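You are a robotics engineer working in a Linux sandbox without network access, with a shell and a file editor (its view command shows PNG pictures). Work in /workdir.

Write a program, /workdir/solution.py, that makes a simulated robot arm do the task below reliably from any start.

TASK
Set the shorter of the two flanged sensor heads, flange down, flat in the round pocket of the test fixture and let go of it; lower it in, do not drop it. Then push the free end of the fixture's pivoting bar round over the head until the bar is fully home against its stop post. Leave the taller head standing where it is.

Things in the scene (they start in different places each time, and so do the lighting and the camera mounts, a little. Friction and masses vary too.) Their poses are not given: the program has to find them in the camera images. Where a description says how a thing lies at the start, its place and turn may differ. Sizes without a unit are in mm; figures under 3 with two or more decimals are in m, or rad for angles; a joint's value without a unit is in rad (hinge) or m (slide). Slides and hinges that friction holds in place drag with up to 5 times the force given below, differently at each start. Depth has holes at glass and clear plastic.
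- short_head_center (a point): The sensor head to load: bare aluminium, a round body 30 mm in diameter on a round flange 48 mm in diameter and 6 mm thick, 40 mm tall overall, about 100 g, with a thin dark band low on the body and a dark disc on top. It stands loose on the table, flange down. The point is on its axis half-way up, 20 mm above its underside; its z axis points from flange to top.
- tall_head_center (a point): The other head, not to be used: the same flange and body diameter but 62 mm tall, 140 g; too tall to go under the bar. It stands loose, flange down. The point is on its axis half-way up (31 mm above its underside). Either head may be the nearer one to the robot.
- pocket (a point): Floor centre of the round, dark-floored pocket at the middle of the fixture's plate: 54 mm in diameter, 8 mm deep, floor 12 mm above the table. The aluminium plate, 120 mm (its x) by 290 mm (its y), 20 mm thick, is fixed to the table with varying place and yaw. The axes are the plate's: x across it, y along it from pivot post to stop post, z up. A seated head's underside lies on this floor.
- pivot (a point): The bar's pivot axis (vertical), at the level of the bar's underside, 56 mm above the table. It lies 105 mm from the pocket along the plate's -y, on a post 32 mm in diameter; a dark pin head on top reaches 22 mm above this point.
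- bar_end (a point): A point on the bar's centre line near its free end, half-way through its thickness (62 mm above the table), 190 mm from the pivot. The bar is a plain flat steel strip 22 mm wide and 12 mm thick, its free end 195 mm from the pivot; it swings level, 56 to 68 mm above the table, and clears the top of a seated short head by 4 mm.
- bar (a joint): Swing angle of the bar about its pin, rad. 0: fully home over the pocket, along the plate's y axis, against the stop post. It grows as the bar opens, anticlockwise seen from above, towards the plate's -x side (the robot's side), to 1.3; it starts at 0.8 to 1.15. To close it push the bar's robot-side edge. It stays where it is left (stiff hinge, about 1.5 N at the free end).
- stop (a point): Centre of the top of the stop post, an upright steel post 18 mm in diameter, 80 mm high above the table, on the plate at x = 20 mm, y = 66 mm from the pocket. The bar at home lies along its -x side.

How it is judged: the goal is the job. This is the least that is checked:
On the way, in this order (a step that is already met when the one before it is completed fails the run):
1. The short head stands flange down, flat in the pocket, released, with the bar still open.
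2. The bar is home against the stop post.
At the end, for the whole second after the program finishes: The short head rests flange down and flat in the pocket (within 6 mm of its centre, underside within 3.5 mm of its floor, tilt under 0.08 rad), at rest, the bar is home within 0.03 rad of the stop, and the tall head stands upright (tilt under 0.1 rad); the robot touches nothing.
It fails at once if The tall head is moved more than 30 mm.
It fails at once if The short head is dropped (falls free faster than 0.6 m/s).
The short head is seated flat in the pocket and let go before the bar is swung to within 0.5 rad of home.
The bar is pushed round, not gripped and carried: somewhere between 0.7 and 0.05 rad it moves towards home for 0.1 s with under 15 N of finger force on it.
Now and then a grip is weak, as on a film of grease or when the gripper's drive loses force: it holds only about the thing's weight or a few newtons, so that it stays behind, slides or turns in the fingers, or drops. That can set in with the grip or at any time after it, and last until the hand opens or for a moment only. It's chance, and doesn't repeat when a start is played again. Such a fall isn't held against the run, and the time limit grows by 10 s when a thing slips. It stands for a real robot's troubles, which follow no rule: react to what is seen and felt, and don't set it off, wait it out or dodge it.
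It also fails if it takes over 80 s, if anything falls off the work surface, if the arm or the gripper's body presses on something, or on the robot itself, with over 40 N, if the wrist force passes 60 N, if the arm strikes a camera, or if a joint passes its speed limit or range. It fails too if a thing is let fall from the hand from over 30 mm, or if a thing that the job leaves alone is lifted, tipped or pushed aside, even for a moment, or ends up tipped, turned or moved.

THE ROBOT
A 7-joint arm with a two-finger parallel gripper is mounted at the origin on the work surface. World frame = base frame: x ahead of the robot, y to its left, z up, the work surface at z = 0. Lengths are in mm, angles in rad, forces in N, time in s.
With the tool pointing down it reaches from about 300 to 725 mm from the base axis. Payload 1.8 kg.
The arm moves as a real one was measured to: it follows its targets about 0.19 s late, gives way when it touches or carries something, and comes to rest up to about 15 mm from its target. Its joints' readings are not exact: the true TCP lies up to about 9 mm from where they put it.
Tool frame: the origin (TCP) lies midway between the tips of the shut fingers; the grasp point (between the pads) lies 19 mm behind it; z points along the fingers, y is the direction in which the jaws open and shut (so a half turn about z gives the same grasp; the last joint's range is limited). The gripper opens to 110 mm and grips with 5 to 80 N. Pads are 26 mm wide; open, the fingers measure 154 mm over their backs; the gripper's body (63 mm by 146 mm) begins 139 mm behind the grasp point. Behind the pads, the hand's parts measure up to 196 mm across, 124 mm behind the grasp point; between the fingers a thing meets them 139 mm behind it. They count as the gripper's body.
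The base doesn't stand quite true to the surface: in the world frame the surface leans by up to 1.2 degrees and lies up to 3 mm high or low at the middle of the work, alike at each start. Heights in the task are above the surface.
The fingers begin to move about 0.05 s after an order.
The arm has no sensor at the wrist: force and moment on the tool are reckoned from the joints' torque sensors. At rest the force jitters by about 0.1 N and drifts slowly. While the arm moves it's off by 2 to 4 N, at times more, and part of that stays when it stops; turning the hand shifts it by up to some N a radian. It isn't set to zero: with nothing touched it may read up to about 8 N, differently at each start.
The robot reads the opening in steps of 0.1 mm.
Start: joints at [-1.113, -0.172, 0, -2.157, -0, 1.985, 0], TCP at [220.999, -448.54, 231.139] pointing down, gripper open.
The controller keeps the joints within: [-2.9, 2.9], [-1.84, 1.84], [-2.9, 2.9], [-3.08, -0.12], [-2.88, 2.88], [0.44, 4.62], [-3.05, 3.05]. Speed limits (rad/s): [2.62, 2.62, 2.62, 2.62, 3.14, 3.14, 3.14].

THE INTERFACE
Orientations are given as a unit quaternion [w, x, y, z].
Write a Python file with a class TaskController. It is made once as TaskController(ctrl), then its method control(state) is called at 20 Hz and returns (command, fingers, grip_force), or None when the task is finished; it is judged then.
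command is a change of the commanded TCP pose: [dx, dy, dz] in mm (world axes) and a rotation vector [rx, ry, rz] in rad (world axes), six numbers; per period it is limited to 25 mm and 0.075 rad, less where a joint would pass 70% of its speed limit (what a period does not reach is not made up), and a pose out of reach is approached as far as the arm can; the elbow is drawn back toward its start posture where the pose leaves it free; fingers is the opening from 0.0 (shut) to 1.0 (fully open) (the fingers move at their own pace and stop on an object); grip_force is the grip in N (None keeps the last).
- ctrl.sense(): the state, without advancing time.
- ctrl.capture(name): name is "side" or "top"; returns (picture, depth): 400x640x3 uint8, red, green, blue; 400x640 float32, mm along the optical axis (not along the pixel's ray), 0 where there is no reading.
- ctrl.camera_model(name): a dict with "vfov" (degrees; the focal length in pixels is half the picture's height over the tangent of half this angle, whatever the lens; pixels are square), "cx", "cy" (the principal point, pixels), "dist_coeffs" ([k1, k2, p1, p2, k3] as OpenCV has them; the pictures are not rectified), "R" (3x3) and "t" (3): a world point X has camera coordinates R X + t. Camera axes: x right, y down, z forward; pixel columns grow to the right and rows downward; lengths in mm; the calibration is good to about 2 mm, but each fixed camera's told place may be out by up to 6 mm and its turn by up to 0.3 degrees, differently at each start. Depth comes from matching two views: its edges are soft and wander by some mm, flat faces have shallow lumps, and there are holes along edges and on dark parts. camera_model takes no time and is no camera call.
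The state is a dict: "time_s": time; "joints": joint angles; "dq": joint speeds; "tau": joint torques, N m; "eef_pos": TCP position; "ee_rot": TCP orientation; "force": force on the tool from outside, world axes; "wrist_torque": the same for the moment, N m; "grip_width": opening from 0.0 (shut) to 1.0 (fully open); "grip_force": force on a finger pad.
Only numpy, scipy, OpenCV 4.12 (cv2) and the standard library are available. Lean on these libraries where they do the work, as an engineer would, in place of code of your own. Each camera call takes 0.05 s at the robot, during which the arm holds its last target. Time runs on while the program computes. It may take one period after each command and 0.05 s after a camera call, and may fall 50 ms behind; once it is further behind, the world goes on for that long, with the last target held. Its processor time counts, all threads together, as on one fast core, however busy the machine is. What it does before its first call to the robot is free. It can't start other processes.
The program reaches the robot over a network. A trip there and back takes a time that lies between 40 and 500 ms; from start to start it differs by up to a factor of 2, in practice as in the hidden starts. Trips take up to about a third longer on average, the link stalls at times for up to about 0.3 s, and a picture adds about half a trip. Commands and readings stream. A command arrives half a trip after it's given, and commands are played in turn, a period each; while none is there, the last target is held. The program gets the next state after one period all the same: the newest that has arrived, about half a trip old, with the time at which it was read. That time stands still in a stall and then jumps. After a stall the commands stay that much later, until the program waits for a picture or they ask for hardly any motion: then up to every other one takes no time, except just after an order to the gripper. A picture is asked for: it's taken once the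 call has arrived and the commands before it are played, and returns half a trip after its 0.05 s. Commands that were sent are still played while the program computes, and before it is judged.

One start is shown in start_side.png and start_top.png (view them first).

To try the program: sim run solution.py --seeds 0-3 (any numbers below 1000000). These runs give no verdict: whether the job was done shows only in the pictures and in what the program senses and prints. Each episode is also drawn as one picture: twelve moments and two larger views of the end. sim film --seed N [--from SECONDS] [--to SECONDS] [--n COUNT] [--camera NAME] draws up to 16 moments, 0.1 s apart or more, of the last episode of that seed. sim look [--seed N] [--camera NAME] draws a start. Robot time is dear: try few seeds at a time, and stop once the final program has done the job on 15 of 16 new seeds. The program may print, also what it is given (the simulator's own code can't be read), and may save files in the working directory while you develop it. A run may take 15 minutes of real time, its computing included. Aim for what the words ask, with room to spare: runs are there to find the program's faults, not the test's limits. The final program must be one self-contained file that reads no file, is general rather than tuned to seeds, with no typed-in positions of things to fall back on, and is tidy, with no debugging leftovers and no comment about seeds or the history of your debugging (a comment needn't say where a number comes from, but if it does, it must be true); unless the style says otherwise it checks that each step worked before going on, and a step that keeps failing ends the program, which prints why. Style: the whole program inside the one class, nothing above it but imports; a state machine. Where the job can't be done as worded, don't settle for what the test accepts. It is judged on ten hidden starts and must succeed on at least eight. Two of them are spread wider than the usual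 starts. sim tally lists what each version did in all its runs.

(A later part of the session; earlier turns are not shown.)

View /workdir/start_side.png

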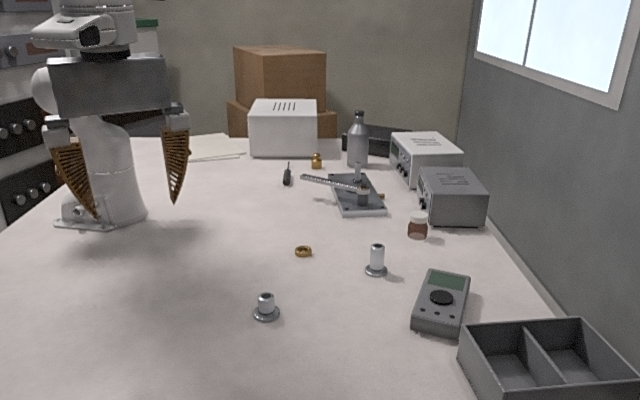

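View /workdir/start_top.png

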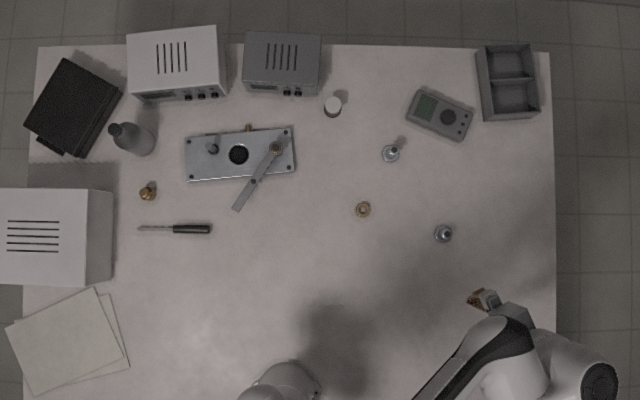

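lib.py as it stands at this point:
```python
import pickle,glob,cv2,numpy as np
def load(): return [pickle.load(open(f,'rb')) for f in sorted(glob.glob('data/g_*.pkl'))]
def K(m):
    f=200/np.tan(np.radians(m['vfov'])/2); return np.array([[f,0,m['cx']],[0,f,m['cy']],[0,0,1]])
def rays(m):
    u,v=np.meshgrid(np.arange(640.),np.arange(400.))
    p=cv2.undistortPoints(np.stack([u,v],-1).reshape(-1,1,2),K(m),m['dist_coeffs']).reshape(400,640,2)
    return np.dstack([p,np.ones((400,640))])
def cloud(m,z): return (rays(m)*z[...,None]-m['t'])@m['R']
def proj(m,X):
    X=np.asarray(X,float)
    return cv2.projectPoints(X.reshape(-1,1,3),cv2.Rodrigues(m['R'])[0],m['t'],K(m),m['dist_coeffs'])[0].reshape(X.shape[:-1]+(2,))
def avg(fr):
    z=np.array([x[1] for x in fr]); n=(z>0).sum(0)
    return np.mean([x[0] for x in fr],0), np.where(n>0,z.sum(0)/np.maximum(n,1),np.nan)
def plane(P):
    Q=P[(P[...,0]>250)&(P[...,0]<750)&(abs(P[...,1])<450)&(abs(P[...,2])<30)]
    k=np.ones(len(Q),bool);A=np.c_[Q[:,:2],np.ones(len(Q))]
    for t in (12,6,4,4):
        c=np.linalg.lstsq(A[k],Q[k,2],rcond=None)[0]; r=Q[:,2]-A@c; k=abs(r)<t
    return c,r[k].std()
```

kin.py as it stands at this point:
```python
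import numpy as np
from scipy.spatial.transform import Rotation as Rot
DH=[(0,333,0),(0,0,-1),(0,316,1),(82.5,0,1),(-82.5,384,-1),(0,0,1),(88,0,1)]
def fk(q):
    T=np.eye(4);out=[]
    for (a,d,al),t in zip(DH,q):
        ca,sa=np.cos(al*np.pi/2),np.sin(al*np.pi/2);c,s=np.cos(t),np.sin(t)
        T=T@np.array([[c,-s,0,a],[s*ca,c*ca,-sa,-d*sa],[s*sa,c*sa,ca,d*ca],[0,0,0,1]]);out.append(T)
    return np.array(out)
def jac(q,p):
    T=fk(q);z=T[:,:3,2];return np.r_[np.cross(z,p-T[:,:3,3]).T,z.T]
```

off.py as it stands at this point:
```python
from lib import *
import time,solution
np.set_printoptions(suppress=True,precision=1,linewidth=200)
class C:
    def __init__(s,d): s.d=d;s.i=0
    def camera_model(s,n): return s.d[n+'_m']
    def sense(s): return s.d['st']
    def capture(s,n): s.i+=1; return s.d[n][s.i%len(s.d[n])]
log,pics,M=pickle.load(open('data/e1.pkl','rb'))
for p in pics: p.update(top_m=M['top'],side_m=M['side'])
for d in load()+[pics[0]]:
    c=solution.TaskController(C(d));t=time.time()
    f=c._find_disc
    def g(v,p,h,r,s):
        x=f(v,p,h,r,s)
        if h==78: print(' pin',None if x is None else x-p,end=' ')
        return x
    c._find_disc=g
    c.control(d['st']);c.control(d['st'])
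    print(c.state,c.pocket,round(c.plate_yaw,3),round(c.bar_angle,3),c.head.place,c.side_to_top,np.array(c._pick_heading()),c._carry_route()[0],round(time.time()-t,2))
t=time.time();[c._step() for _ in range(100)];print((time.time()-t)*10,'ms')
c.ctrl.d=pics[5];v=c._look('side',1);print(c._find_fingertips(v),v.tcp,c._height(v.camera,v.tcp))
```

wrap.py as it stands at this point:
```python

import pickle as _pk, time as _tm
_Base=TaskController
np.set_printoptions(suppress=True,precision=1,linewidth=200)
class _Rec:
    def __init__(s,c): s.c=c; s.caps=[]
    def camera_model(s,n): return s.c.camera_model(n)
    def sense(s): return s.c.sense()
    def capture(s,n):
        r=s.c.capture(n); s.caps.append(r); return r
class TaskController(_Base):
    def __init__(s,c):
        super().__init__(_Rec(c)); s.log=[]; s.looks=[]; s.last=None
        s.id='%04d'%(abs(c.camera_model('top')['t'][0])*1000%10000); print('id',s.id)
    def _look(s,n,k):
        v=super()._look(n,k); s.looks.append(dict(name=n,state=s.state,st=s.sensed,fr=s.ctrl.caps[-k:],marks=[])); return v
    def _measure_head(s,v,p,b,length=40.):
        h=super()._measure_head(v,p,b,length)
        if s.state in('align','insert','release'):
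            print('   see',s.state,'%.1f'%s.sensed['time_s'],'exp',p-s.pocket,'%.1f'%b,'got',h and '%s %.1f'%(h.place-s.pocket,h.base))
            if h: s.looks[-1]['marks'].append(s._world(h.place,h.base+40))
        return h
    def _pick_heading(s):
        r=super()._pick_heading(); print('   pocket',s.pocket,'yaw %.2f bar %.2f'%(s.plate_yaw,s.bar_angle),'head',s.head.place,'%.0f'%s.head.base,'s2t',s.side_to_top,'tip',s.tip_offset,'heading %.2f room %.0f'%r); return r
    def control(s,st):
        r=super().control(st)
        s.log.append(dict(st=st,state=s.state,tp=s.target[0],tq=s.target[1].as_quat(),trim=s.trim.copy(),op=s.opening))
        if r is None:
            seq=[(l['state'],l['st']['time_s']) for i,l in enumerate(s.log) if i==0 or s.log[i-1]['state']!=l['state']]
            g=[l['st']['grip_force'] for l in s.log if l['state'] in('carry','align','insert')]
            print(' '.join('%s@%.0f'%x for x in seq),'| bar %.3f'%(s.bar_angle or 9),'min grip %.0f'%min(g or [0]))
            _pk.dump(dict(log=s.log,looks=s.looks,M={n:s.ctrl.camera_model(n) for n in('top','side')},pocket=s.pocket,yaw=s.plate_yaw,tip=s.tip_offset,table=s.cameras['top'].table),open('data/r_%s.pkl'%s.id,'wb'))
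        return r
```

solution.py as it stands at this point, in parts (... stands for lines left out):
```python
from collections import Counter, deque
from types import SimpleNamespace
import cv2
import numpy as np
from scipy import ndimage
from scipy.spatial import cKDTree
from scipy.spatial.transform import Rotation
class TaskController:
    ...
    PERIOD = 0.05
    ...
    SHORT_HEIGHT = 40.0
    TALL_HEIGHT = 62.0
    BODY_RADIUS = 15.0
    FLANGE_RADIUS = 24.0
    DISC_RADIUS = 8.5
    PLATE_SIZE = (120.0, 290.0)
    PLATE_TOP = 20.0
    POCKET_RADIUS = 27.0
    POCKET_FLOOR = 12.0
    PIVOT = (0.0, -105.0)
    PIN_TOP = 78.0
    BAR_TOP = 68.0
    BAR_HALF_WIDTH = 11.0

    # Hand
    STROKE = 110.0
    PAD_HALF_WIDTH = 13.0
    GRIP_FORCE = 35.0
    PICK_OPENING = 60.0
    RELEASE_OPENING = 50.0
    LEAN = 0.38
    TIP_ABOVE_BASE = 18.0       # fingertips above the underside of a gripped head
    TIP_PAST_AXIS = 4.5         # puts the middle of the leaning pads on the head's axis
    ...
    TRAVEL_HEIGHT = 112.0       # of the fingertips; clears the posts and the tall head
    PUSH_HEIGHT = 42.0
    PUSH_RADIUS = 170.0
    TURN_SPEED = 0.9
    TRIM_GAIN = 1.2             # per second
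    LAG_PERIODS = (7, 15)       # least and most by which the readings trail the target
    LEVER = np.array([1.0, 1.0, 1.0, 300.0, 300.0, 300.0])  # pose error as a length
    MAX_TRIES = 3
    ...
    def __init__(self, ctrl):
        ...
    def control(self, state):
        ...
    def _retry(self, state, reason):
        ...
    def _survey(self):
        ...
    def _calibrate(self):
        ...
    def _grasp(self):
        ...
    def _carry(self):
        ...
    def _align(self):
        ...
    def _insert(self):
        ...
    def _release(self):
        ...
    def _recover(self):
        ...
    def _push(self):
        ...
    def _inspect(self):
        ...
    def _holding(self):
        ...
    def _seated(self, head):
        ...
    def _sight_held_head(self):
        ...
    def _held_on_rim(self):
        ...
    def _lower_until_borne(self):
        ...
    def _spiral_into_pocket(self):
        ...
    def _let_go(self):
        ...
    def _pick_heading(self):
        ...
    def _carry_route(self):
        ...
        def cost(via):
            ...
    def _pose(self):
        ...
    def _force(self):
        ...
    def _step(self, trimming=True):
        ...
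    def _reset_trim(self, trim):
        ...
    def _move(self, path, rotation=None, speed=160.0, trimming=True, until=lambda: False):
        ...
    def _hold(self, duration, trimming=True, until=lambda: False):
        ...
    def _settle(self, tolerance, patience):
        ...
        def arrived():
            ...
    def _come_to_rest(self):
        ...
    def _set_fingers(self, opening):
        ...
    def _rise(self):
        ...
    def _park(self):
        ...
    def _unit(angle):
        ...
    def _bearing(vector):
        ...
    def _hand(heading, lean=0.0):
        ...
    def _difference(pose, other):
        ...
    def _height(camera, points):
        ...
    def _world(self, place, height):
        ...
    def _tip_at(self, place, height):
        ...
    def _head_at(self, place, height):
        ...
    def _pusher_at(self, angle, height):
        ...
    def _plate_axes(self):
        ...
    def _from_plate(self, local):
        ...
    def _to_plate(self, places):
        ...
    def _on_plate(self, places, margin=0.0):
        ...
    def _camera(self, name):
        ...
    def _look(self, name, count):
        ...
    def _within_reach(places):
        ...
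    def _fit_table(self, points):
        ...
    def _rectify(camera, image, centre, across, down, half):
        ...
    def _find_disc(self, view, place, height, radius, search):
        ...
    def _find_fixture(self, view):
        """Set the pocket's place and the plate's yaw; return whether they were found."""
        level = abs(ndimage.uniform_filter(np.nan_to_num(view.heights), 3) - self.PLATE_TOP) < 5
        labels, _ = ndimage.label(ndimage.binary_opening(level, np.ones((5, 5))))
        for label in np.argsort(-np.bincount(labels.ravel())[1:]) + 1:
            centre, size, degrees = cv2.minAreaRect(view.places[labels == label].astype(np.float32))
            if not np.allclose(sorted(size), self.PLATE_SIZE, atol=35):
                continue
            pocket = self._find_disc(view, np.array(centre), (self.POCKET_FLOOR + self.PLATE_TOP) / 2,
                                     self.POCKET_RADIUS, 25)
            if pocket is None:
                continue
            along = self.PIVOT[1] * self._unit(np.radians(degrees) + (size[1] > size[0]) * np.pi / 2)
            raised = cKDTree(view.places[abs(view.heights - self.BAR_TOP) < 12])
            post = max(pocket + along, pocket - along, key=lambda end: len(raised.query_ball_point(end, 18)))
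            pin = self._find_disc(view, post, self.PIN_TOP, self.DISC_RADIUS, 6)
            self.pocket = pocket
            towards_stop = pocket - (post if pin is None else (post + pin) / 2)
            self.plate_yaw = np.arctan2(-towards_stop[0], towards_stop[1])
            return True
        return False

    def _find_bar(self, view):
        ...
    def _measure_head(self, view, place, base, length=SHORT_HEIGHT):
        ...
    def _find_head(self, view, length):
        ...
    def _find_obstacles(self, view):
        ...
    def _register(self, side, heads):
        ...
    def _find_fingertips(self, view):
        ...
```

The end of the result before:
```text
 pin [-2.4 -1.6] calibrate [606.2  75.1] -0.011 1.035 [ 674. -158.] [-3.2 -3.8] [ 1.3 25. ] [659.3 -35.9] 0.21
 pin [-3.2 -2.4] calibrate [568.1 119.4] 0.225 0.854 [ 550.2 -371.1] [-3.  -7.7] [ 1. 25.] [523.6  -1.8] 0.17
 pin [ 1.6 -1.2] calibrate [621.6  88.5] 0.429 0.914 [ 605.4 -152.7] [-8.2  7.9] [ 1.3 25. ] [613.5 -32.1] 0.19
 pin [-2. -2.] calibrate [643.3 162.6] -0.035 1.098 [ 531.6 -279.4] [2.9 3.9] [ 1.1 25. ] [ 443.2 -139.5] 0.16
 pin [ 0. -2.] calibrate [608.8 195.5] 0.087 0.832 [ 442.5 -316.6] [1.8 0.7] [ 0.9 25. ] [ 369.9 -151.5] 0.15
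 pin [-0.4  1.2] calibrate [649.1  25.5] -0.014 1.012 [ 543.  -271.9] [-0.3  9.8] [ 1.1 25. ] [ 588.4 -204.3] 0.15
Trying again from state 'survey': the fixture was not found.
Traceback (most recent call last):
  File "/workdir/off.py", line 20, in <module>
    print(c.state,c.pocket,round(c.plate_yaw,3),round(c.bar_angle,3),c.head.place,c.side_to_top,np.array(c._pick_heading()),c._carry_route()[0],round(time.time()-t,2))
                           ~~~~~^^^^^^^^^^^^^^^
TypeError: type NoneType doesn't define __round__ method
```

```bash
cd /workdir; cat > v.py <<'E'
exec(open('off.py').read().split('for d in load()')[0])
from scipy import ndimage
ims=[]
for d in load()[:3]+[pics[0]]:
    c=solution.TaskController(C(d));view=c._look('top',3)
    level = abs(ndimage.uniform_filter(np.nan_to_num(view.heights), 3) - 20) < 5
    op=ndimage.binary_opening(level, np.ones((5, 5)));labels,_=ndimage.label(op)
    for label in (np.argsort(-np.bincount(labels.ravel())[1:]) + 1)[:2]: print(cv2.minAreaRect(view.places[labels == label].astype(np.float32)))
    ims.append(np.hstack([view.picture[...,::-1][100:260,140:360],np.dstack([level*255,op*255,op*0])[100:260,140:360]]))
cv2.imwrite('a.png',cv2.resize(np.vstack(ims).astype(np.uint8),None,fx=2,fy=2,interpolation=0))
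E
python3 v.py
```

View /workdir/a.png

```text
((607.04833984375, 75.07271575927734), (120.95881652832031, 286.76275634765625), 0.0070916409604251385)
((374.91204833984375, 254.40773010253906), (24.35671615600586, 26.823217391967773), 1.2071846723556519)
((567.2894897460938, 119.408447265625), (120.81788635253906, 285.9723205566406), 13.902292251586914)
((371.4561462402344, 229.55792236328125), (19.33428192138672, 20.892620086669922), 0.2843848764896393)
((621.6180419921875, 88.05591583251953), (120.9493179321289, 286.71063232421875), 24.295568466186523)
((645.5387573242188, -34.5157470703125), (46.483158111572266, 76.5579605102539), 88.66024780273438)
((562.2335205078125, 304.6064758300781), (114.26863098144531, 0.0), 7.399423599243164)
((365.7565612792969, 299.2713317871094), (61.25874710083008, 14.400001525878906), 56.823463439941406)
```

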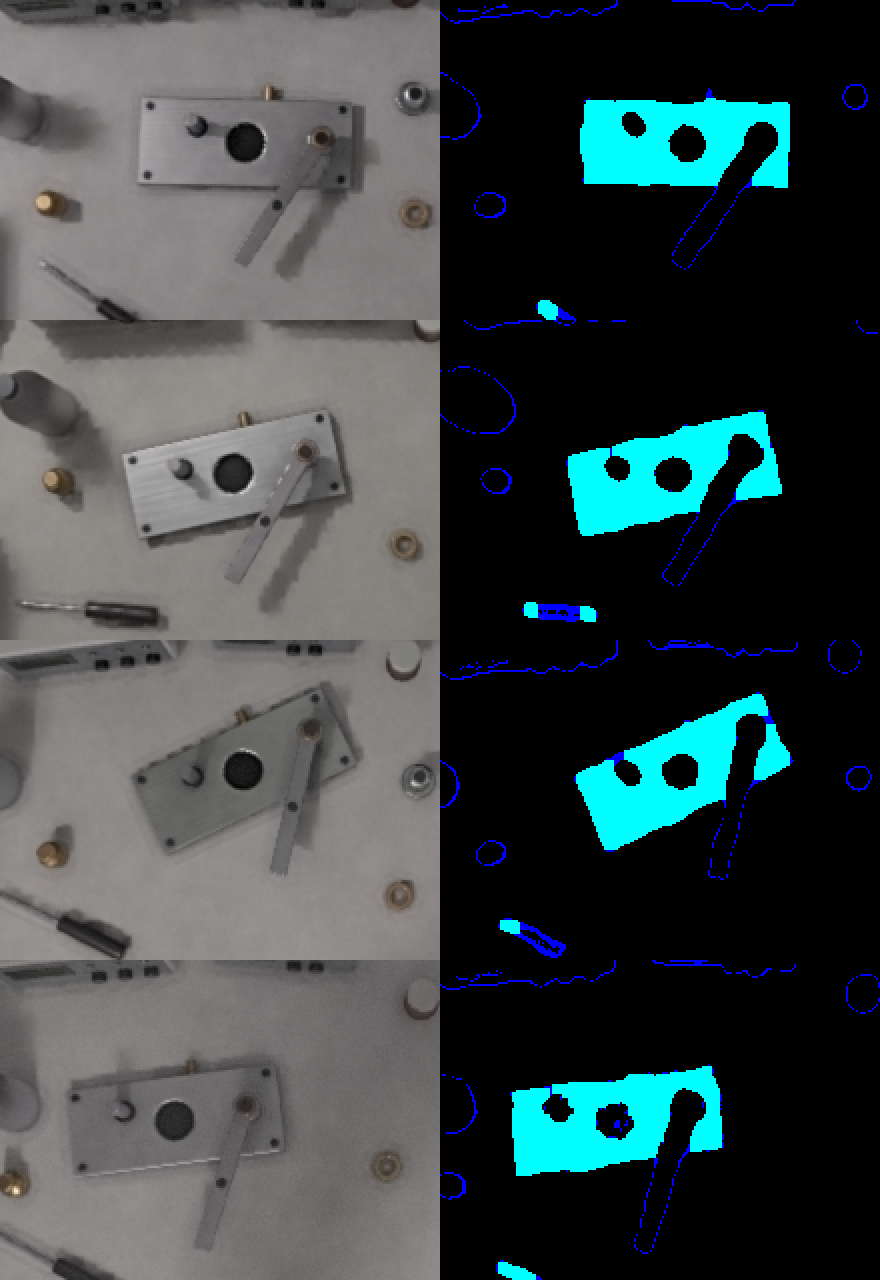

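```bash
cd /workdir; python3 - <<'E'
s=open('solution.py').read()
s=s.replace('''        labels, _ = ndimage.label(ndimage.binary_opening(level, np.ones((5, 5))))
        for label in np.argsort(-np.bincount(labels.ravel())[1:]) + 1:
            centre, size, degrees = cv2.minAreaRect(view.places[labels == label].astype(np.float32))
''','''        level = ndimage.binary_opening(level, np.ones((4, 4))) & np.isfinite(view.heights)
        labels = ndimage.label(ndimage.binary_dilation(level, iterations=2))[0][level]
        places = view.places[level].astype(np.float32)
        for label in np.unique(labels):
            centre, size, degrees = cv2.minAreaRect(places[labels == label])
''')
s=s.replace('''            pin = self._find_disc(view, post, self.PIN_TOP, self.DISC_RADIUS, 6)
            self.pocket = pocket
            towards_stop = pocket - (post if pin is None else (post + pin) / 2)
''','''            towards_stop = pocket - post
            self.pocket = pocket
''').replace("    PIN_TOP = 78.0\n","")
open('solution.py','w').write(s)
E
python3 off.py; cat solution.py wrap.py > dev.py; sim run dev.py --seeds 0-1
```

```text
calibrate [606.1  75.1] 0.0 1.027 [ 674. -158.] [-3.2 -3.8] [ 1.3 25. ] [659.2 -35.9] 0.21
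calibrate [568.1 119.4] 0.243 0.847 [ 550.2 -371.1] [-3.  -7.7] [ 1. 25.] [543.6  -2.5] 0.19
calibrate [622.   88.4] 0.406 0.924 [ 605.4 -152.7] [-8.2  7.9] [ 1.3 25. ] [609.5 -92.4] 0.2
calibrate [643.3 162.4] -0.026 1.092 [ 531.6 -279.4] [2.9 3.9] [ 1.1 25. ] [ 443.2 -139.5] 0.17
calibrate [608.8 195.5] 0.088 0.831 [ 442.5 -316.6] [1.8 0.7] [ 0.9 25. ] [ 369.9 -151.5] 0.18
calibrate [649.1  25.5] -0.012 1.011 [ 543.  -271.9] [-0.3  9.8] [ 1.1 25. ] [ 588.4 -204.3] 0.17
calibrate [581.1 168.7] 0.135 1.148 [ 576.1 -267.4] [-5.2 -6.9] [ 1.1 25. ] [659.8  58.8] 0.19
0.16158103942871094 ms
[ 576.  -254.1   96.9] [ 576.1 -269.4   99.5] 97.11828606287355
seed 0: ran (53.64 s, 0.32 s of it while the program computed)
  peaks (forces smoothed over 0.04 s; joint_speed as a share of its limit): {'wrist_N': 11.46, 'joint_speed': 0.55}
  printed:
    id 9402
       pocket [643.6 162.4] yaw -0.05 bar 1.10 head [ 531.7 -279.3] 0 s2t [3.7 3.5] tip [-1.9 -9.9 -1.5] heading 1.09 room 25
       see align 19.5 exp [0.6 0.1] 41.5 got [-5.  -2.3] 41.6
       see align 23.2 exp [-0.   0.2] 26.9 got [ 0.  -0.2] 26.8
       see insert 26.6 exp [ 1.  -0.2] 12.0 got [ 0.6 -0.2] 11.8
       see release 30.1 exp [0. 0.] 12.0 got None
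    Trying again from state 'recover': the head is not seated in the pocket.
    Done: the head is seated and the bar is home.
    survey@0 calibrate@0 grasp@5 carry@12 align@19 insert@23 release@26 recover@29 push@33 inspect@48 done@51 | bar -0.012 min grip 35
seed 1: ran (46.22 s, 0.38 s of it while the program computed)
  peaks (forces smoothed over 0.04 s; joint_speed as a share of its limit): {'wrist_N': 18.05, 'joint_speed': 0.44}
  printed:
    id 9443
       pocket [621.7  88.2] yaw 0.42 bar 0.91 head [ 605.5 -152.6] 0 s2t [-8.3  8.4] tip [  9.2 -13.9  -2.5] heading 1.32 room 25
       see align 16.2 exp [ 3.5 -0.7] 46.6 got [ 1.4 -1. ] 43.1
       see align 18.5 exp [0.2 0. ] 27.8 got [-0.3 -1.1] 30.4
       see insert 21.5 exp [-0.5 -1. ] 19.7 got [-0.6 -1.1] 20.7
    The head is on the pocket's rim: feeling for the pocket.
       see release 29.0 exp [0. 0.] 12.0 got [-1.   2.9] 11.1
    Done: the head is seated and the bar is home.
    survey@0 calibrate@0 grasp@5 carry@11 align@16 insert@18 release@25 push@28 inspect@41 done@44 | bar 0.004 min grip 7
seed 0 drawn, picture: /workdir/pics/film_10_0.png
seed 1 drawn, picture: /workdir/pics/film_10_1.png
2 run
```

View /workdir/pics/film_10_1.png

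```bash
cd /workdir; cat > lk.py <<'E'
from lib import *
import sys
rows=[]
for i in sys.argv[1:]:
    d=pickle.load(open('data/r_%s.pkl'%i,'rb'));row=[]
    for l in d['looks'][2:]:
        m=d['M'][l['name']];im=avg(l['fr'])[0].astype(np.uint8)
        c=proj(m,np.r_[d['pocket'],52] if l['name']=='top' else l['st']['eef_pos']).round()
        a=cv2.resize(cv2.getRectSubPix(im,(65,65),tuple(c)),None,fx=4,fy=4,interpolation=cv2.INTER_CUBIC)[...,::-1].copy()
        a=cv2.convertScaleAbs(a,alpha=1.3)
        for k in l['marks']: cv2.circle(a,tuple(((proj(m,k)-c)*4+129.5).round().astype(int)),1,(0,255,0),-1)
        cv2.putText(a,i+' '+l['state'],(2,12),0,.45,(0,255,255));row.append(a)
    rows.append(np.hstack((row+[row[0]*0]*7)[:7]))
cv2.imwrite('a.png',np.vstack(rows))
E
cat > tr.py <<'E'
from lib import *
from kin import *
import sys
np.set_printoptions(suppress=True,precision=1,linewidth=200)
d=pickle.load(open('data/r_%s.pkl'%sys.argv[1],'rb'));o=np.r_[d['pocket'],0]+d['tip']
for l in [l for l in d['log'] if float(sys.argv[2])<=l['st']['time_s']<=float(sys.argv[3])][::int(sys.argv[4])]:
    st=l['st'];print('%.2f'%st['time_s'],l['state'][:4],st['eef_pos']-o,'e',st['eef_pos']-l['tp'],np.degrees((Rot.from_quat(st['ee_rot'],scalar_first=True)*Rot.from_quat(l['tq']).inv()).as_rotvec()),'tr',l['trim'][:3],'F',st['force'],'%.1f %.0f'%(st['grip_width']*110,st['grip_force']))
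E
python3 lk.py 9402 9443; python3 tr.py 9443 8 42 7
```

View /workdir/a.png

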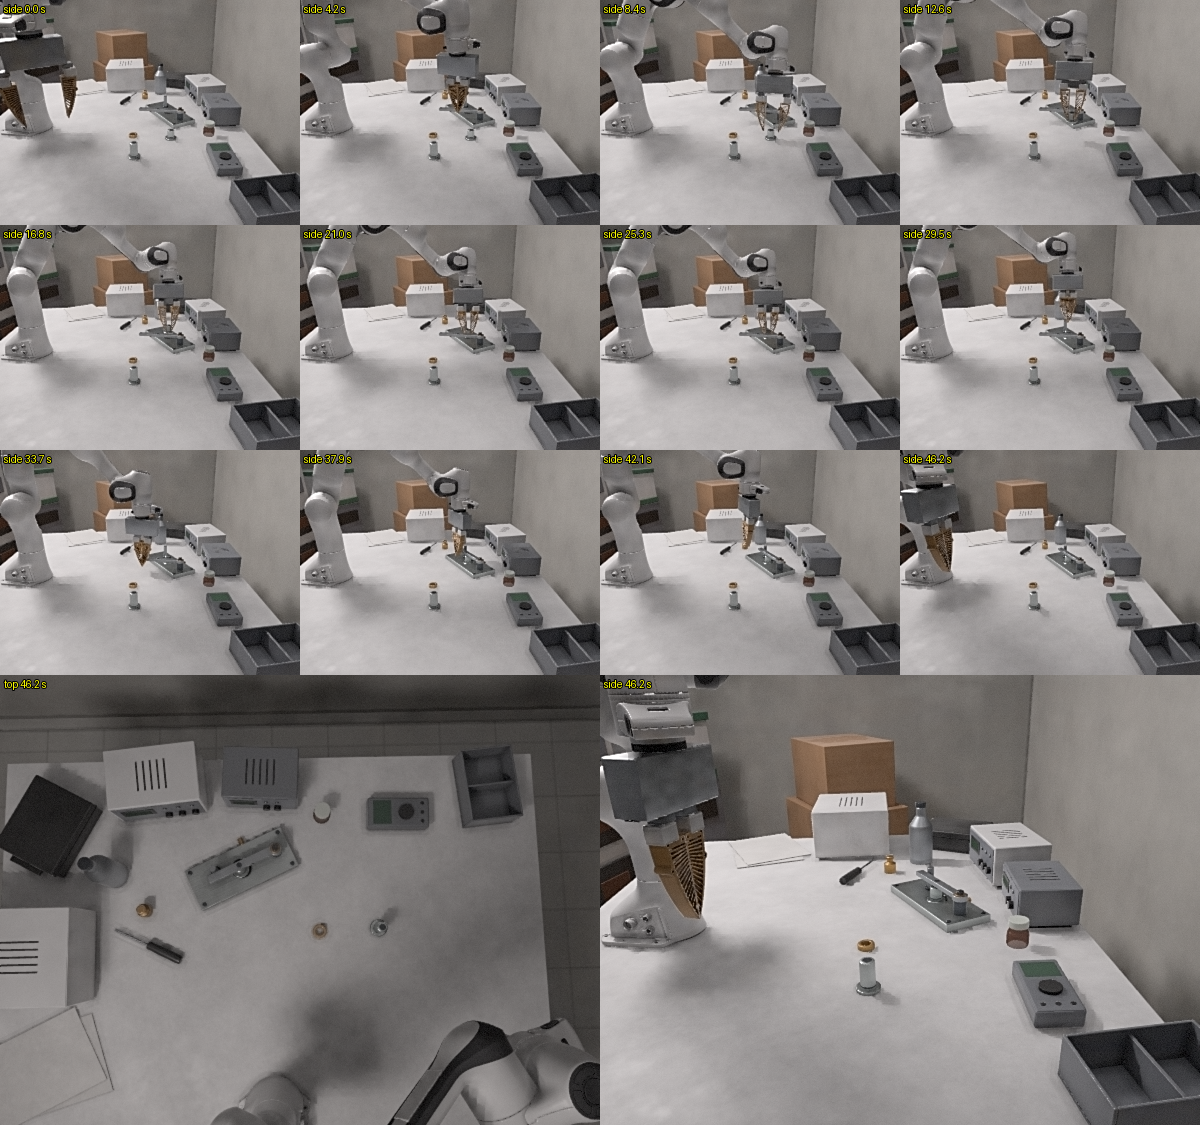

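```text
8.02 gras [ -17.1 -246.9   52.6] e [ 0.1 -1.7 11.2] [-0.1  0.5  0.1] tr [ 4.7 -4.4  1.1] F [-1.2  5.1 -2. ] 60.0 0
8.38 gras [ -14.  -247.3   48.6] e [ 3.3 -2.1 23.4] [-0.3  0.   0.1] tr [ 3.9 -3.6  0.4] F [-2.3  5.1 -0.6] 60.0 0
8.71 gras [ -14.5 -246.9   30.8] e [ 2.8 -1.7 10.5] [-0.3 -0.   0. ] tr [ 2.7 -2.9  0.5] F [-2.1  5.6 -1.7] 60.0 0
9.07 gras [ -15.2 -247.4   22.9] e [ 2.  -2.2  2.5] [-0.4  0.1  0.1] tr [ 1.8 -2.1  0.7] F [-2.2  6.2 -2. ] 60.0 0
9.42 gras [ -14.7 -248.1   23.4] e [ 2.5 -3.   3. ] [-0.7 -0.   0.2] tr [ 0.9 -1.1 -0.1] F [-2.4  6.4 -2.1] 60.0 0
9.77 gras [ -15.  -248.6   22.9] e [ 2.2 -3.4  2.5] [-0.8 -0.   0.3] tr [-0.1  0.2 -1.2] F [-2.2  6.6 -1.2] 60.0 0
10.12 gras [ -15.7 -248.3   21.8] e [ 1.5 -3.2  1.4] [-0.8 -0.1  0.2] tr [-0.8  1.6 -2. ] F [-2.3  5.9 -1.8] 60.0 0
10.47 gras [ -16.4 -246.9   20.7] e [ 0.8 -1.8  0.3] [-0.5 -0.1 -0.1] tr [-1.2  2.6 -2.3] F [-1.   5.7 -1.6] 60.0 0
10.82 gras [ -16.8 -245.9   20.1] e [ 0.4 -0.7 -0.3] [-0.3 -0.2 -0.3] tr [-1.3  2.7 -2.3] F [-0.5  5.4 -1.9] 60.0 0
11.17 gras [ -16.  -245.6   20.2] e [ 1.2 -0.5 -0.2] [-0.2 -0.3 -0.4] tr [-1.3  2.7 -2.3] F [-0.3  5.8 -2.6] 27.0 36
11.52 carr [ -16.2 -245.5   20.2] e [  0.9  -0.3 -11.6] [-0.3 -0.3 -0.5] tr [-1.6  2.8 -2.3] F [-0.2  5.5 -2.6] 27.0 36
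11.87 carr [ -15.5 -245.4   21.9] e [  1.1   0.1 -52. ] [-0.2 -0.5 -0.6] tr [-2.1  3.  -2.2] F [-1.5  4.5 -4.7] 28.2 7
12.20 carr [ -10.7 -245.1   51.1] e [  5.5   0.5 -58.8] [ 0.1 -1.4 -0.3] tr [-4.   2.9 -2. ] F [-1.8  6.2 -5.3] 25.8 35
12.57 carr [ -12.9 -245.8   99. ] e [  2.4 -13.  -15.2] [ 0.  -1.2 -0.8] tr [-5.9  3.  -2.5] F [-1.9  6.7 -2.9] 25.8 35
12.93 carr [ -14.7 -239.6  107.6] e [ -4.3 -79.8  -6.7] [ 0.  -0.7 -4.4] tr [-6.7  2.8 -2.2] F [-1.9  4.  -4.3] 25.8 35
13.28 carr [  -8.8 -172.1  104.4] e [  -4.8 -107.1   -9.9] [ 0.6  0.2 -5. ] tr [-7.4  3.8  0.9] F [-1.1  5.  -3.7] 25.8 35
13.62 carr [ -7.9 -71.5 107.5] e [ -7.6 -63.5  -6.8] [ 1.   0.4 -3. ] tr [-7.2  4.   3.8] F [-3.7  5.6 -4.9] 25.8 35
13.97 carr [ -8.1  -5.7 116.8] e [-8.1 -0.9  6.7] [0.9 0.1 0.3] tr [-4.4  4.5  4.1] F [-3.8  7.  -3.5] 25.8 35
14.32 carr [ -4.5   1.  113.6] e [-4.5  5.8 20.7] [0.6 0.2 0.6] tr [-2.2  2.1  3.5] F [-3.7  6.2 -3.1] 25.8 35
14.67 carr [-7.6 -4.9 99.5] e [-7.6 -0.1 26.7] [-0.2  1.2 -0.1] tr [0.1 1.3 3.3] F [-2.8  6.4 -3. ] 25.8 35
15.02 carr [-6.  -5.8 79.7] e [-6.  -1.  17.2] [-0.4  1.3 -0.3] tr [2.8 1.6 3.3] F [-2.8  4.5 -3.1] 25.8 35
15.37 carr [-1.6 -5.5 66.6] e [-1.6 -0.7  4.2] [-0.4  0.9 -0.3] tr [4.1 1.9 3.4] F [-2.8  5.5 -3.2] 25.8 35
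16.32 alig [ 3.6 -5.5 67. ] e [ 3.4 -0.7  5.5] [-0.5  0.1 -0.1] tr [3.6 2.2 2.8] F [-5.4  5.5 -4.3] 25.8 35
16.67 alig [ 4.1 -5.6 67. ] e [ 2.7 -1.  11.9] [-0.5 -0.  -0.1] tr [2.1 2.5 0.8] F [-5.8  5.8 -3.7] 25.8 35
17.02 alig [ 3.9 -5.5 60.6] e [ 1.8 -1.   9.7] [-0.4 -0.1  0.1] tr [ 0.4  2.8 -0.1] F [-4.1  5.  -2.6] 25.8 35
17.38 alig [ 3.1 -5.2 53.1] e [ 1.  -0.7  2.2] [-0.2  0.   0.1] tr [-0.4  3.1 -0.2] F [-2.7  6.1 -3.6] 25.8 35
17.73 alig [ 2.8 -4.7 52.7] e [ 0.7 -0.3  1.7] [-0.1 -0.  -0. ] tr [-0.8  3.3 -0.6] F [-2.8  6.5 -3.3] 25.8 35
18.66 inse [ 2.4 -4.5 51.8] e [0.2 0.  2.6] [-0.1 -0.1 -0.2] tr [-0.9  3.3 -1. ] F [-2.9  5.8 -2.5] 25.8 35
19.02 inse [ 2.1 -4.4 50.8] e [-0.   0.1  4.9] [-0.  -0.1 -0.1] tr [-1.   3.3 -1.2] F [-2.8  4.8 -2.4] 25.8 35
19.35 inse [ 1.4 -4.5 48. ] e [-0.7 -0.   5.2] [ 0.  -0.1 -0.1] tr [-0.8  3.3 -1.3] F [-1.8  5.2 -2.9] 25.8 35
19.71 inse [ 1.5 -4.5 44.7] e [-0.6 -0.   5. ] [ 0.  -0.  -0.1] tr [-0.5  3.3 -1.3] F [-3.2  4.6 -2.9] 25.8 35
20.06 inse [ 1.7 -4.5 41.5] e [-0.4  0.   5. ] [ 0. -0. -0.] tr [-0.3  3.3 -1.3] F [-3.8  4.8 -2.1] 25.8 35
20.42 inse [ 1.8 -4.4 41.4] e [-0.3  0.1  8. ] [-0. -0.  0.] tr [-0.2  3.3 -1.6] F [-3.6  5.  -1.9] 25.8 35
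20.77 inse [ 2.1 -4.4 41.2] e [-0.   0.1  9.6] [-0.1 -0.1  0.1] tr [-0.1  3.3 -2.1] F [-4.   4.3  0.7] 25.8 35
21.67 inse [ 2.2 -4.4 41. ] e [-0.3 -0.1  9.5] [-0.1 -0.1  0.1] tr [-0.1  3.3 -2.1] F [-4.1  4.3  1.5] 25.8 35
22.02 inse [ 2.2 -4.3 41.1] e [-0.1 -1.2  9.5] [-0.1 -0.1  0. ] tr [-0.1  3.3 -2.1] F [-4.1  4.3  1.3] 25.8 35
22.37 inse [ 2.1 -4.2 41. ] e [ 1.9 -1.   9.4] [-0.2 -0.1  0.1] tr [-0.1  3.3 -2.1] F [-3.7  4.   1.5] 25.8 35
22.72 inse [ 2.1 -4.2 41. ] e [2.9 1.7 9.4] [-0.2 -0.1  0.1] tr [-0.1  3.3 -2.1] F [-3.9  4.3  2. ] 25.8 35
23.07 inse [ 2.3 -4.4 40.9] e [0.4 4.2 9.3] [-0.3 -0.2  0.1] tr [-0.1  3.3 -2.1] F [-4.2  6.1  3.6] 25.8 35
23.42 inse [ 2.9 -5.  40.9] e [-3.5  2.3  9.3] [-0.1 -0.3 -0.1] tr [-0.1  3.3 -2.1] F [-3.9  6.9  3.9] 25.8 35
23.77 inse [ 3.  -5.  40.8] e [-4.6 -3.2  9.2] [-0.1 -0.3 -0.2] tr [-0.1  3.3 -2.1] F [-3.8  6.7  3.3] 25.8 35
24.12 inse [ 3.3 -4.2 40.2] e [ 0.8 -6.8  8.6] [-0.  -0.3 -0.2] tr [-0.1  3.3 -2.1] F [-2.6  5.2 -2.3] 25.8 35
24.47 inse [ 2.8 -0.1 34.3] e [ 1.3 -2.8  5.4] [ 0.1 -0.2  0.2] tr [ 0.7  4.2 -3.1] F [-2.7  4.4 -2.8] 25.8 35
24.82 inse [ 2.7 -0.1 34.2] e [ 1.3 -2.8  8.4] [ 0.1 -0.2  0.2] tr [ 0.9  5.1 -4.2] F [-2.8  4.7 -0.3] 25.8 35
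25.18 inse [ 2.7 -0.  34. ] e [ 1.2 -2.7 10.1] [ 0.  -0.2  0.1] tr [ 0.6  5.7 -4.9] F [-2.5  4.5  2.3] 25.8 35
25.52 rele [ 2.6 -0.  33.9] e [ 1.2 -2.7  5. ] [-0.1 -0.3  0. ] tr [ 0.6  5.7 -4.9] F [-2.8  4.6  3. ] 25.8 35
25.87 rele [ 2.7  0.1 34. ] e [ 1.3 -2.6  0.1] [-0.1 -0.3  0. ] tr [ 0.6  5.7 -4.9] F [-2.8  4.9  0.8] 25.8 35
26.22 rele [ 1.8  3.1 33.1] e [ 0.4  0.4 -0.8] [ 0.  -0.2  0.1] tr [ 0.6  5.7 -4.9] F [-3.1  6.3 -3.2] 49.6 0
26.57 rele [ 1.6  4.  32.9] e [ 0.2  1.4 -4.6] [ 0.  -0.2  0.2] tr [ 0.6  5.5 -4.7] F [-2.5  5.4 -3.3] 50.0 0
26.80 rele [ 1.6  4.  32.9] e [  0.2   1.4 -35.6] [ 0.1 -0.2  0.2] tr [ 0.5  5.1 -4.4] F [-2.7  5.  -3. ] 50.0 0
27.27 rele [ 8.7  6.8 42.9] e [  7.3   4.2 -61.8] [ 0.4 -1.1  0.1] tr [-1.   3.9 -4.4] F [-3.1  5.9 -5.4] 50.0 0
27.62 rele [10.1  5.1 82. ] e [  8.7   2.5 -32.5] [ 0.2 -1.5 -0.8] tr [-4.   2.8 -4.5] F [-3.   5.4 -3. ] 50.0 0
27.97 rele [  7.3   3.9 107.3] e [ 5.9  1.3 -7.3] [ 0.1 -1.3 -0.8] tr [-6.5  2.2 -4.5] F [-2.6  7.1 -3.4] 50.0 0
29.28 push [  4.    2.5 107.5] e [25.  17.8 -7. ] [-3.8 -0.3  0.6] tr [-7.5  2.2 -2.5] F [-1.1  5.6 -3.6] 43.2 0
29.63 push [-10.9  -6.4 106.7] e [70.9 57.7 -7.4] [-12.1   1.6   2.3] tr [-7.7  2.2  0.6] F [-1.4  7.2 -2.2] 0.4 0
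29.98 push [-61.4 -63.5 110.8] e [64.2 35.9 -3.1] [-10.2   2.5   1.7] tr [-8.   4.1  2.4] F [-1.4  5.3 -1.7] 0.4 0
30.34 push [-122.9 -104.9  115. ] e [ 5.4 -3.4  6.9] [-2.2  2.2 -0. ] tr [-9.3  6.3  2.5] F [-2.7  4.3 -0.6] 0.4 0
30.68 push [-135.1  -99.7  112.4] e [-6.8  1.8 27.5] [-0.5  1.3  0.1] tr [-7.6  6.9  2.2] F [-2.1  5.6 -0.8] 0.4 0
31.04 push [-136.5  -96.1   95.3] e [-8.2  5.4 37.4] [0.  0.3 0.2] tr [-4.4  4.9  2.5] F [-2.9  4.2 -0.4] 0.4 0
31.37 push [-134.9  -97.7   69.5] e [-6.6  3.8 25.4] [ 0.2 -0.   0.2] tr [-1.6  3.2  2.6] F [-2.2  4.7 -0.2] 0.4 0
31.73 push [-132.8  -99.7   49.7] e [-4.5  1.7  5.8] [0.1 0.1 0.1] tr [0.4 2.2 2.5] F [-3.5  5.3 -0.6] 0.4 0
32.08 push [-132.4 -100.4   47.6] e [-4.1  1.1  3.8] [0.1 0.1 0. ] tr [2.2 1.7 2. ] F [-3.8  5.7 -0.5] 0.4 0
32.44 push [-131.7 -100.4   47.7] e [-3.4  1.1  3.9] [ 0.2 -0.  -0. ] tr [3.6 1.3 0.4] F [-4.1  5.7 -0.1] 0.4 0
32.79 push [-131.  -100.3   46.6] e [ -2.9 -15.6   2.7] [ 0.2 -0.1  5.6] tr [ 4.8  0.9 -0.9] F [-4.6  5.2  0. ] 0.4 0
33.12 push [-129.8  -89.5   45.1] e [ -3.6 -21.5   1.2] [ 0.3 -0.1  8. ] tr [ 5.6  0.3 -1.6] F [-3.   3.6 -2. ] 0.4 0
33.48 push [-127.   -73.3   44.4] e [ -4.4 -21.8   0.5] [ 0.4 -0.1  7.8] tr [ 5.8 -0.7 -2. ] F [-4.1  3.4 -1.4] 0.4 1
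33.84 push [-126.4  -66.6   43.8] e [ -8.9 -31.1  -0.1] [ 0.4 -0.1  7.4] tr [ 6.2  1.1 -2. ] F [-5.6  0.5  1.4] 0.4 2
34.18 push [-122.1  -46.7   43.8] e [-11.2 -26.6  -0.1] [ 0.5 -0.2  7.6] tr [ 7.1  3.5 -2. ] F [-5.3  0.5  1.8] 0.4 2
34.52 push [-115.2  -26.8   44. ] e [-12.5 -21.5  -0.1] [ 0.5 -0.5  8. ] tr [ 7.7  4.1 -2. ] F [-6.   0.5  2.5] 0.4 2
34.88 push [-107.4   -9.9   44.1] e [-14.2 -18.4   0. ] [ 0.3 -0.3  8. ] tr [ 8.1  3.6 -2. ] F [-5.3  1.6  1.5] 0.4 2
35.23 push [-99.    4.5  44.3] e [-16.7 -16.9   0.1] [ 0.3 -0.   8.2] tr [ 8.5  2.9 -2. ] F [-5.6  1.7  2.6] 0.4 2
35.58 push [-88.8  18.6  44.4] e [-18.5 -14.5   0.2] [0.2 0.2 8.1] tr [ 9.2  1.9 -2.2] F [-6.1  1.   1.3] 0.4 2
35.92 push [-77.9  30.9  44.6] e [-20.7 -12.7   0.3] [0.2 0.2 8.4] tr [ 9.9  0.8 -2.3] F [-5.4  1.1  2.8] 0.4 2
36.28 push [-64.5  43.1  44.8] e [-15.9  -6.3   0.5] [0.2 0.2 6. ] tr [10.2  0.2 -2.4] F [-5.9  3.2  2.4] 0.4 2
36.62 push [-53.2  51.4  44.9] e [-9.5 -0.2  0.5] [0.1 0.1 2.1] tr [10.2  0.2 -2.4] F [-4.5  2.7  1.9] 0.4 3
36.98 push [-48.8  53.9  44.9] e [-10.    0.1   0.5] [0.1 0.2 1.5] tr [10.2  0.2 -2.4] F [-5.7  2.5  2.7] 0.4 3
37.34 push [-45.2  55.7  44.7] e [-11.2  -0.3   0.3] [0.1 0.4 1.4] tr [10.2  0.2 -2.4] F [-6.   2.4  3. ] 0.4 3
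37.67 push [-45.3  55.7  44.9] e [-16.2  -2.5   0.4] [-0.1  1.   1.3] tr [10.2  0.2 -2.4] F [-7.1  1.2  2.7] 0.4 4
38.03 push [-45.3  55.7  45. ] e [-21.1  -4.6   0.5] [-0.2  1.6  1.2] tr [10.2  0.2 -2.4] F [-8.9  0.4  3.4] 0.4 5
38.38 push [-45.3  55.6  45.1] e [-26.   -7.    0.6] [-0.4  2.2  1.2] tr [10.2  0.2 -2.4] F [-9.5 -0.7  3.9] 0.4 6
38.73 push [-45.4  55.5  45.2] e [-30.9  -9.4   0.7] [-0.5  2.8  1.2] tr [10.2  0.2 -2.4] F [-11.3  -0.6   5.1] 0.4 7
39.08 push [-45.4  55.3  45.3] e [-37.5  -8.8   3.4] [0.6 3.  0.7] tr [3.6 1.3 0.4] F [-13.2  -1.    5.7] 0.4 8
39.42 push [-45.5  55.1  45.2] e [-14.2  -1.9   1.9] [0.2 2.2 0.4] tr [3.6 1.3 0.4] F [-13.3  -0.9   6. ] 0.4 8
39.79 push [-46.6  54.8  45.2] e [10.2  5.3  0.2] [-0.1  1.   0. ] tr [3.6 1.3 0.4] F [-4.9  2.5  2.6] 0.4 3
40.13 push [-46.8  52.6  42.8] e [15.   4.6 -6.6] [ 0.  -0.1 -0.3] tr [3.5 1.1 0.6] F [ 1.5  4.1 -0.7] 0.4 0
40.49 push [-53.   48.5  42.8] e [  8.8   0.6 -39.9] [ 0.   0.  -0.3] tr [2.9 1.6 1.6] F [ 1.5  4.1 -1.5] 0.4 0
40.83 push [-46.8  51.1  60.7] e [ 14.9   3.1 -51.8] [ 0.4 -1.5 -0.2] tr [-0.1  1.2  1.6] F [ 2.3  4.2 -2.2] 0.4 0
41.19 insp [-51.7  51.2 100.8] e [ 18.6  17.3 -16.4] [ 0.6 -1.8  0.9] tr [-3.2  0.3  1.4] F [ 1.5  2.7 -0.9] 0.4 0
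41.54 insp [-56.   48.4 113.9] e [ 52.9  77.9 -16.7] [ 0.6 -1.2  5.6] tr [-5.4 -0.4  1.3] F [ 0.9  5.8 -0.7] 0.4 0
41.88 insp [-75.7   6.2 117.9] e [ 95.9 138.8 -34.4] [ 0.4  0.1 10.3] tr [-7.6  0.7  2.1] F [ 2.8  4.6 -1.1] 0.4 0
```

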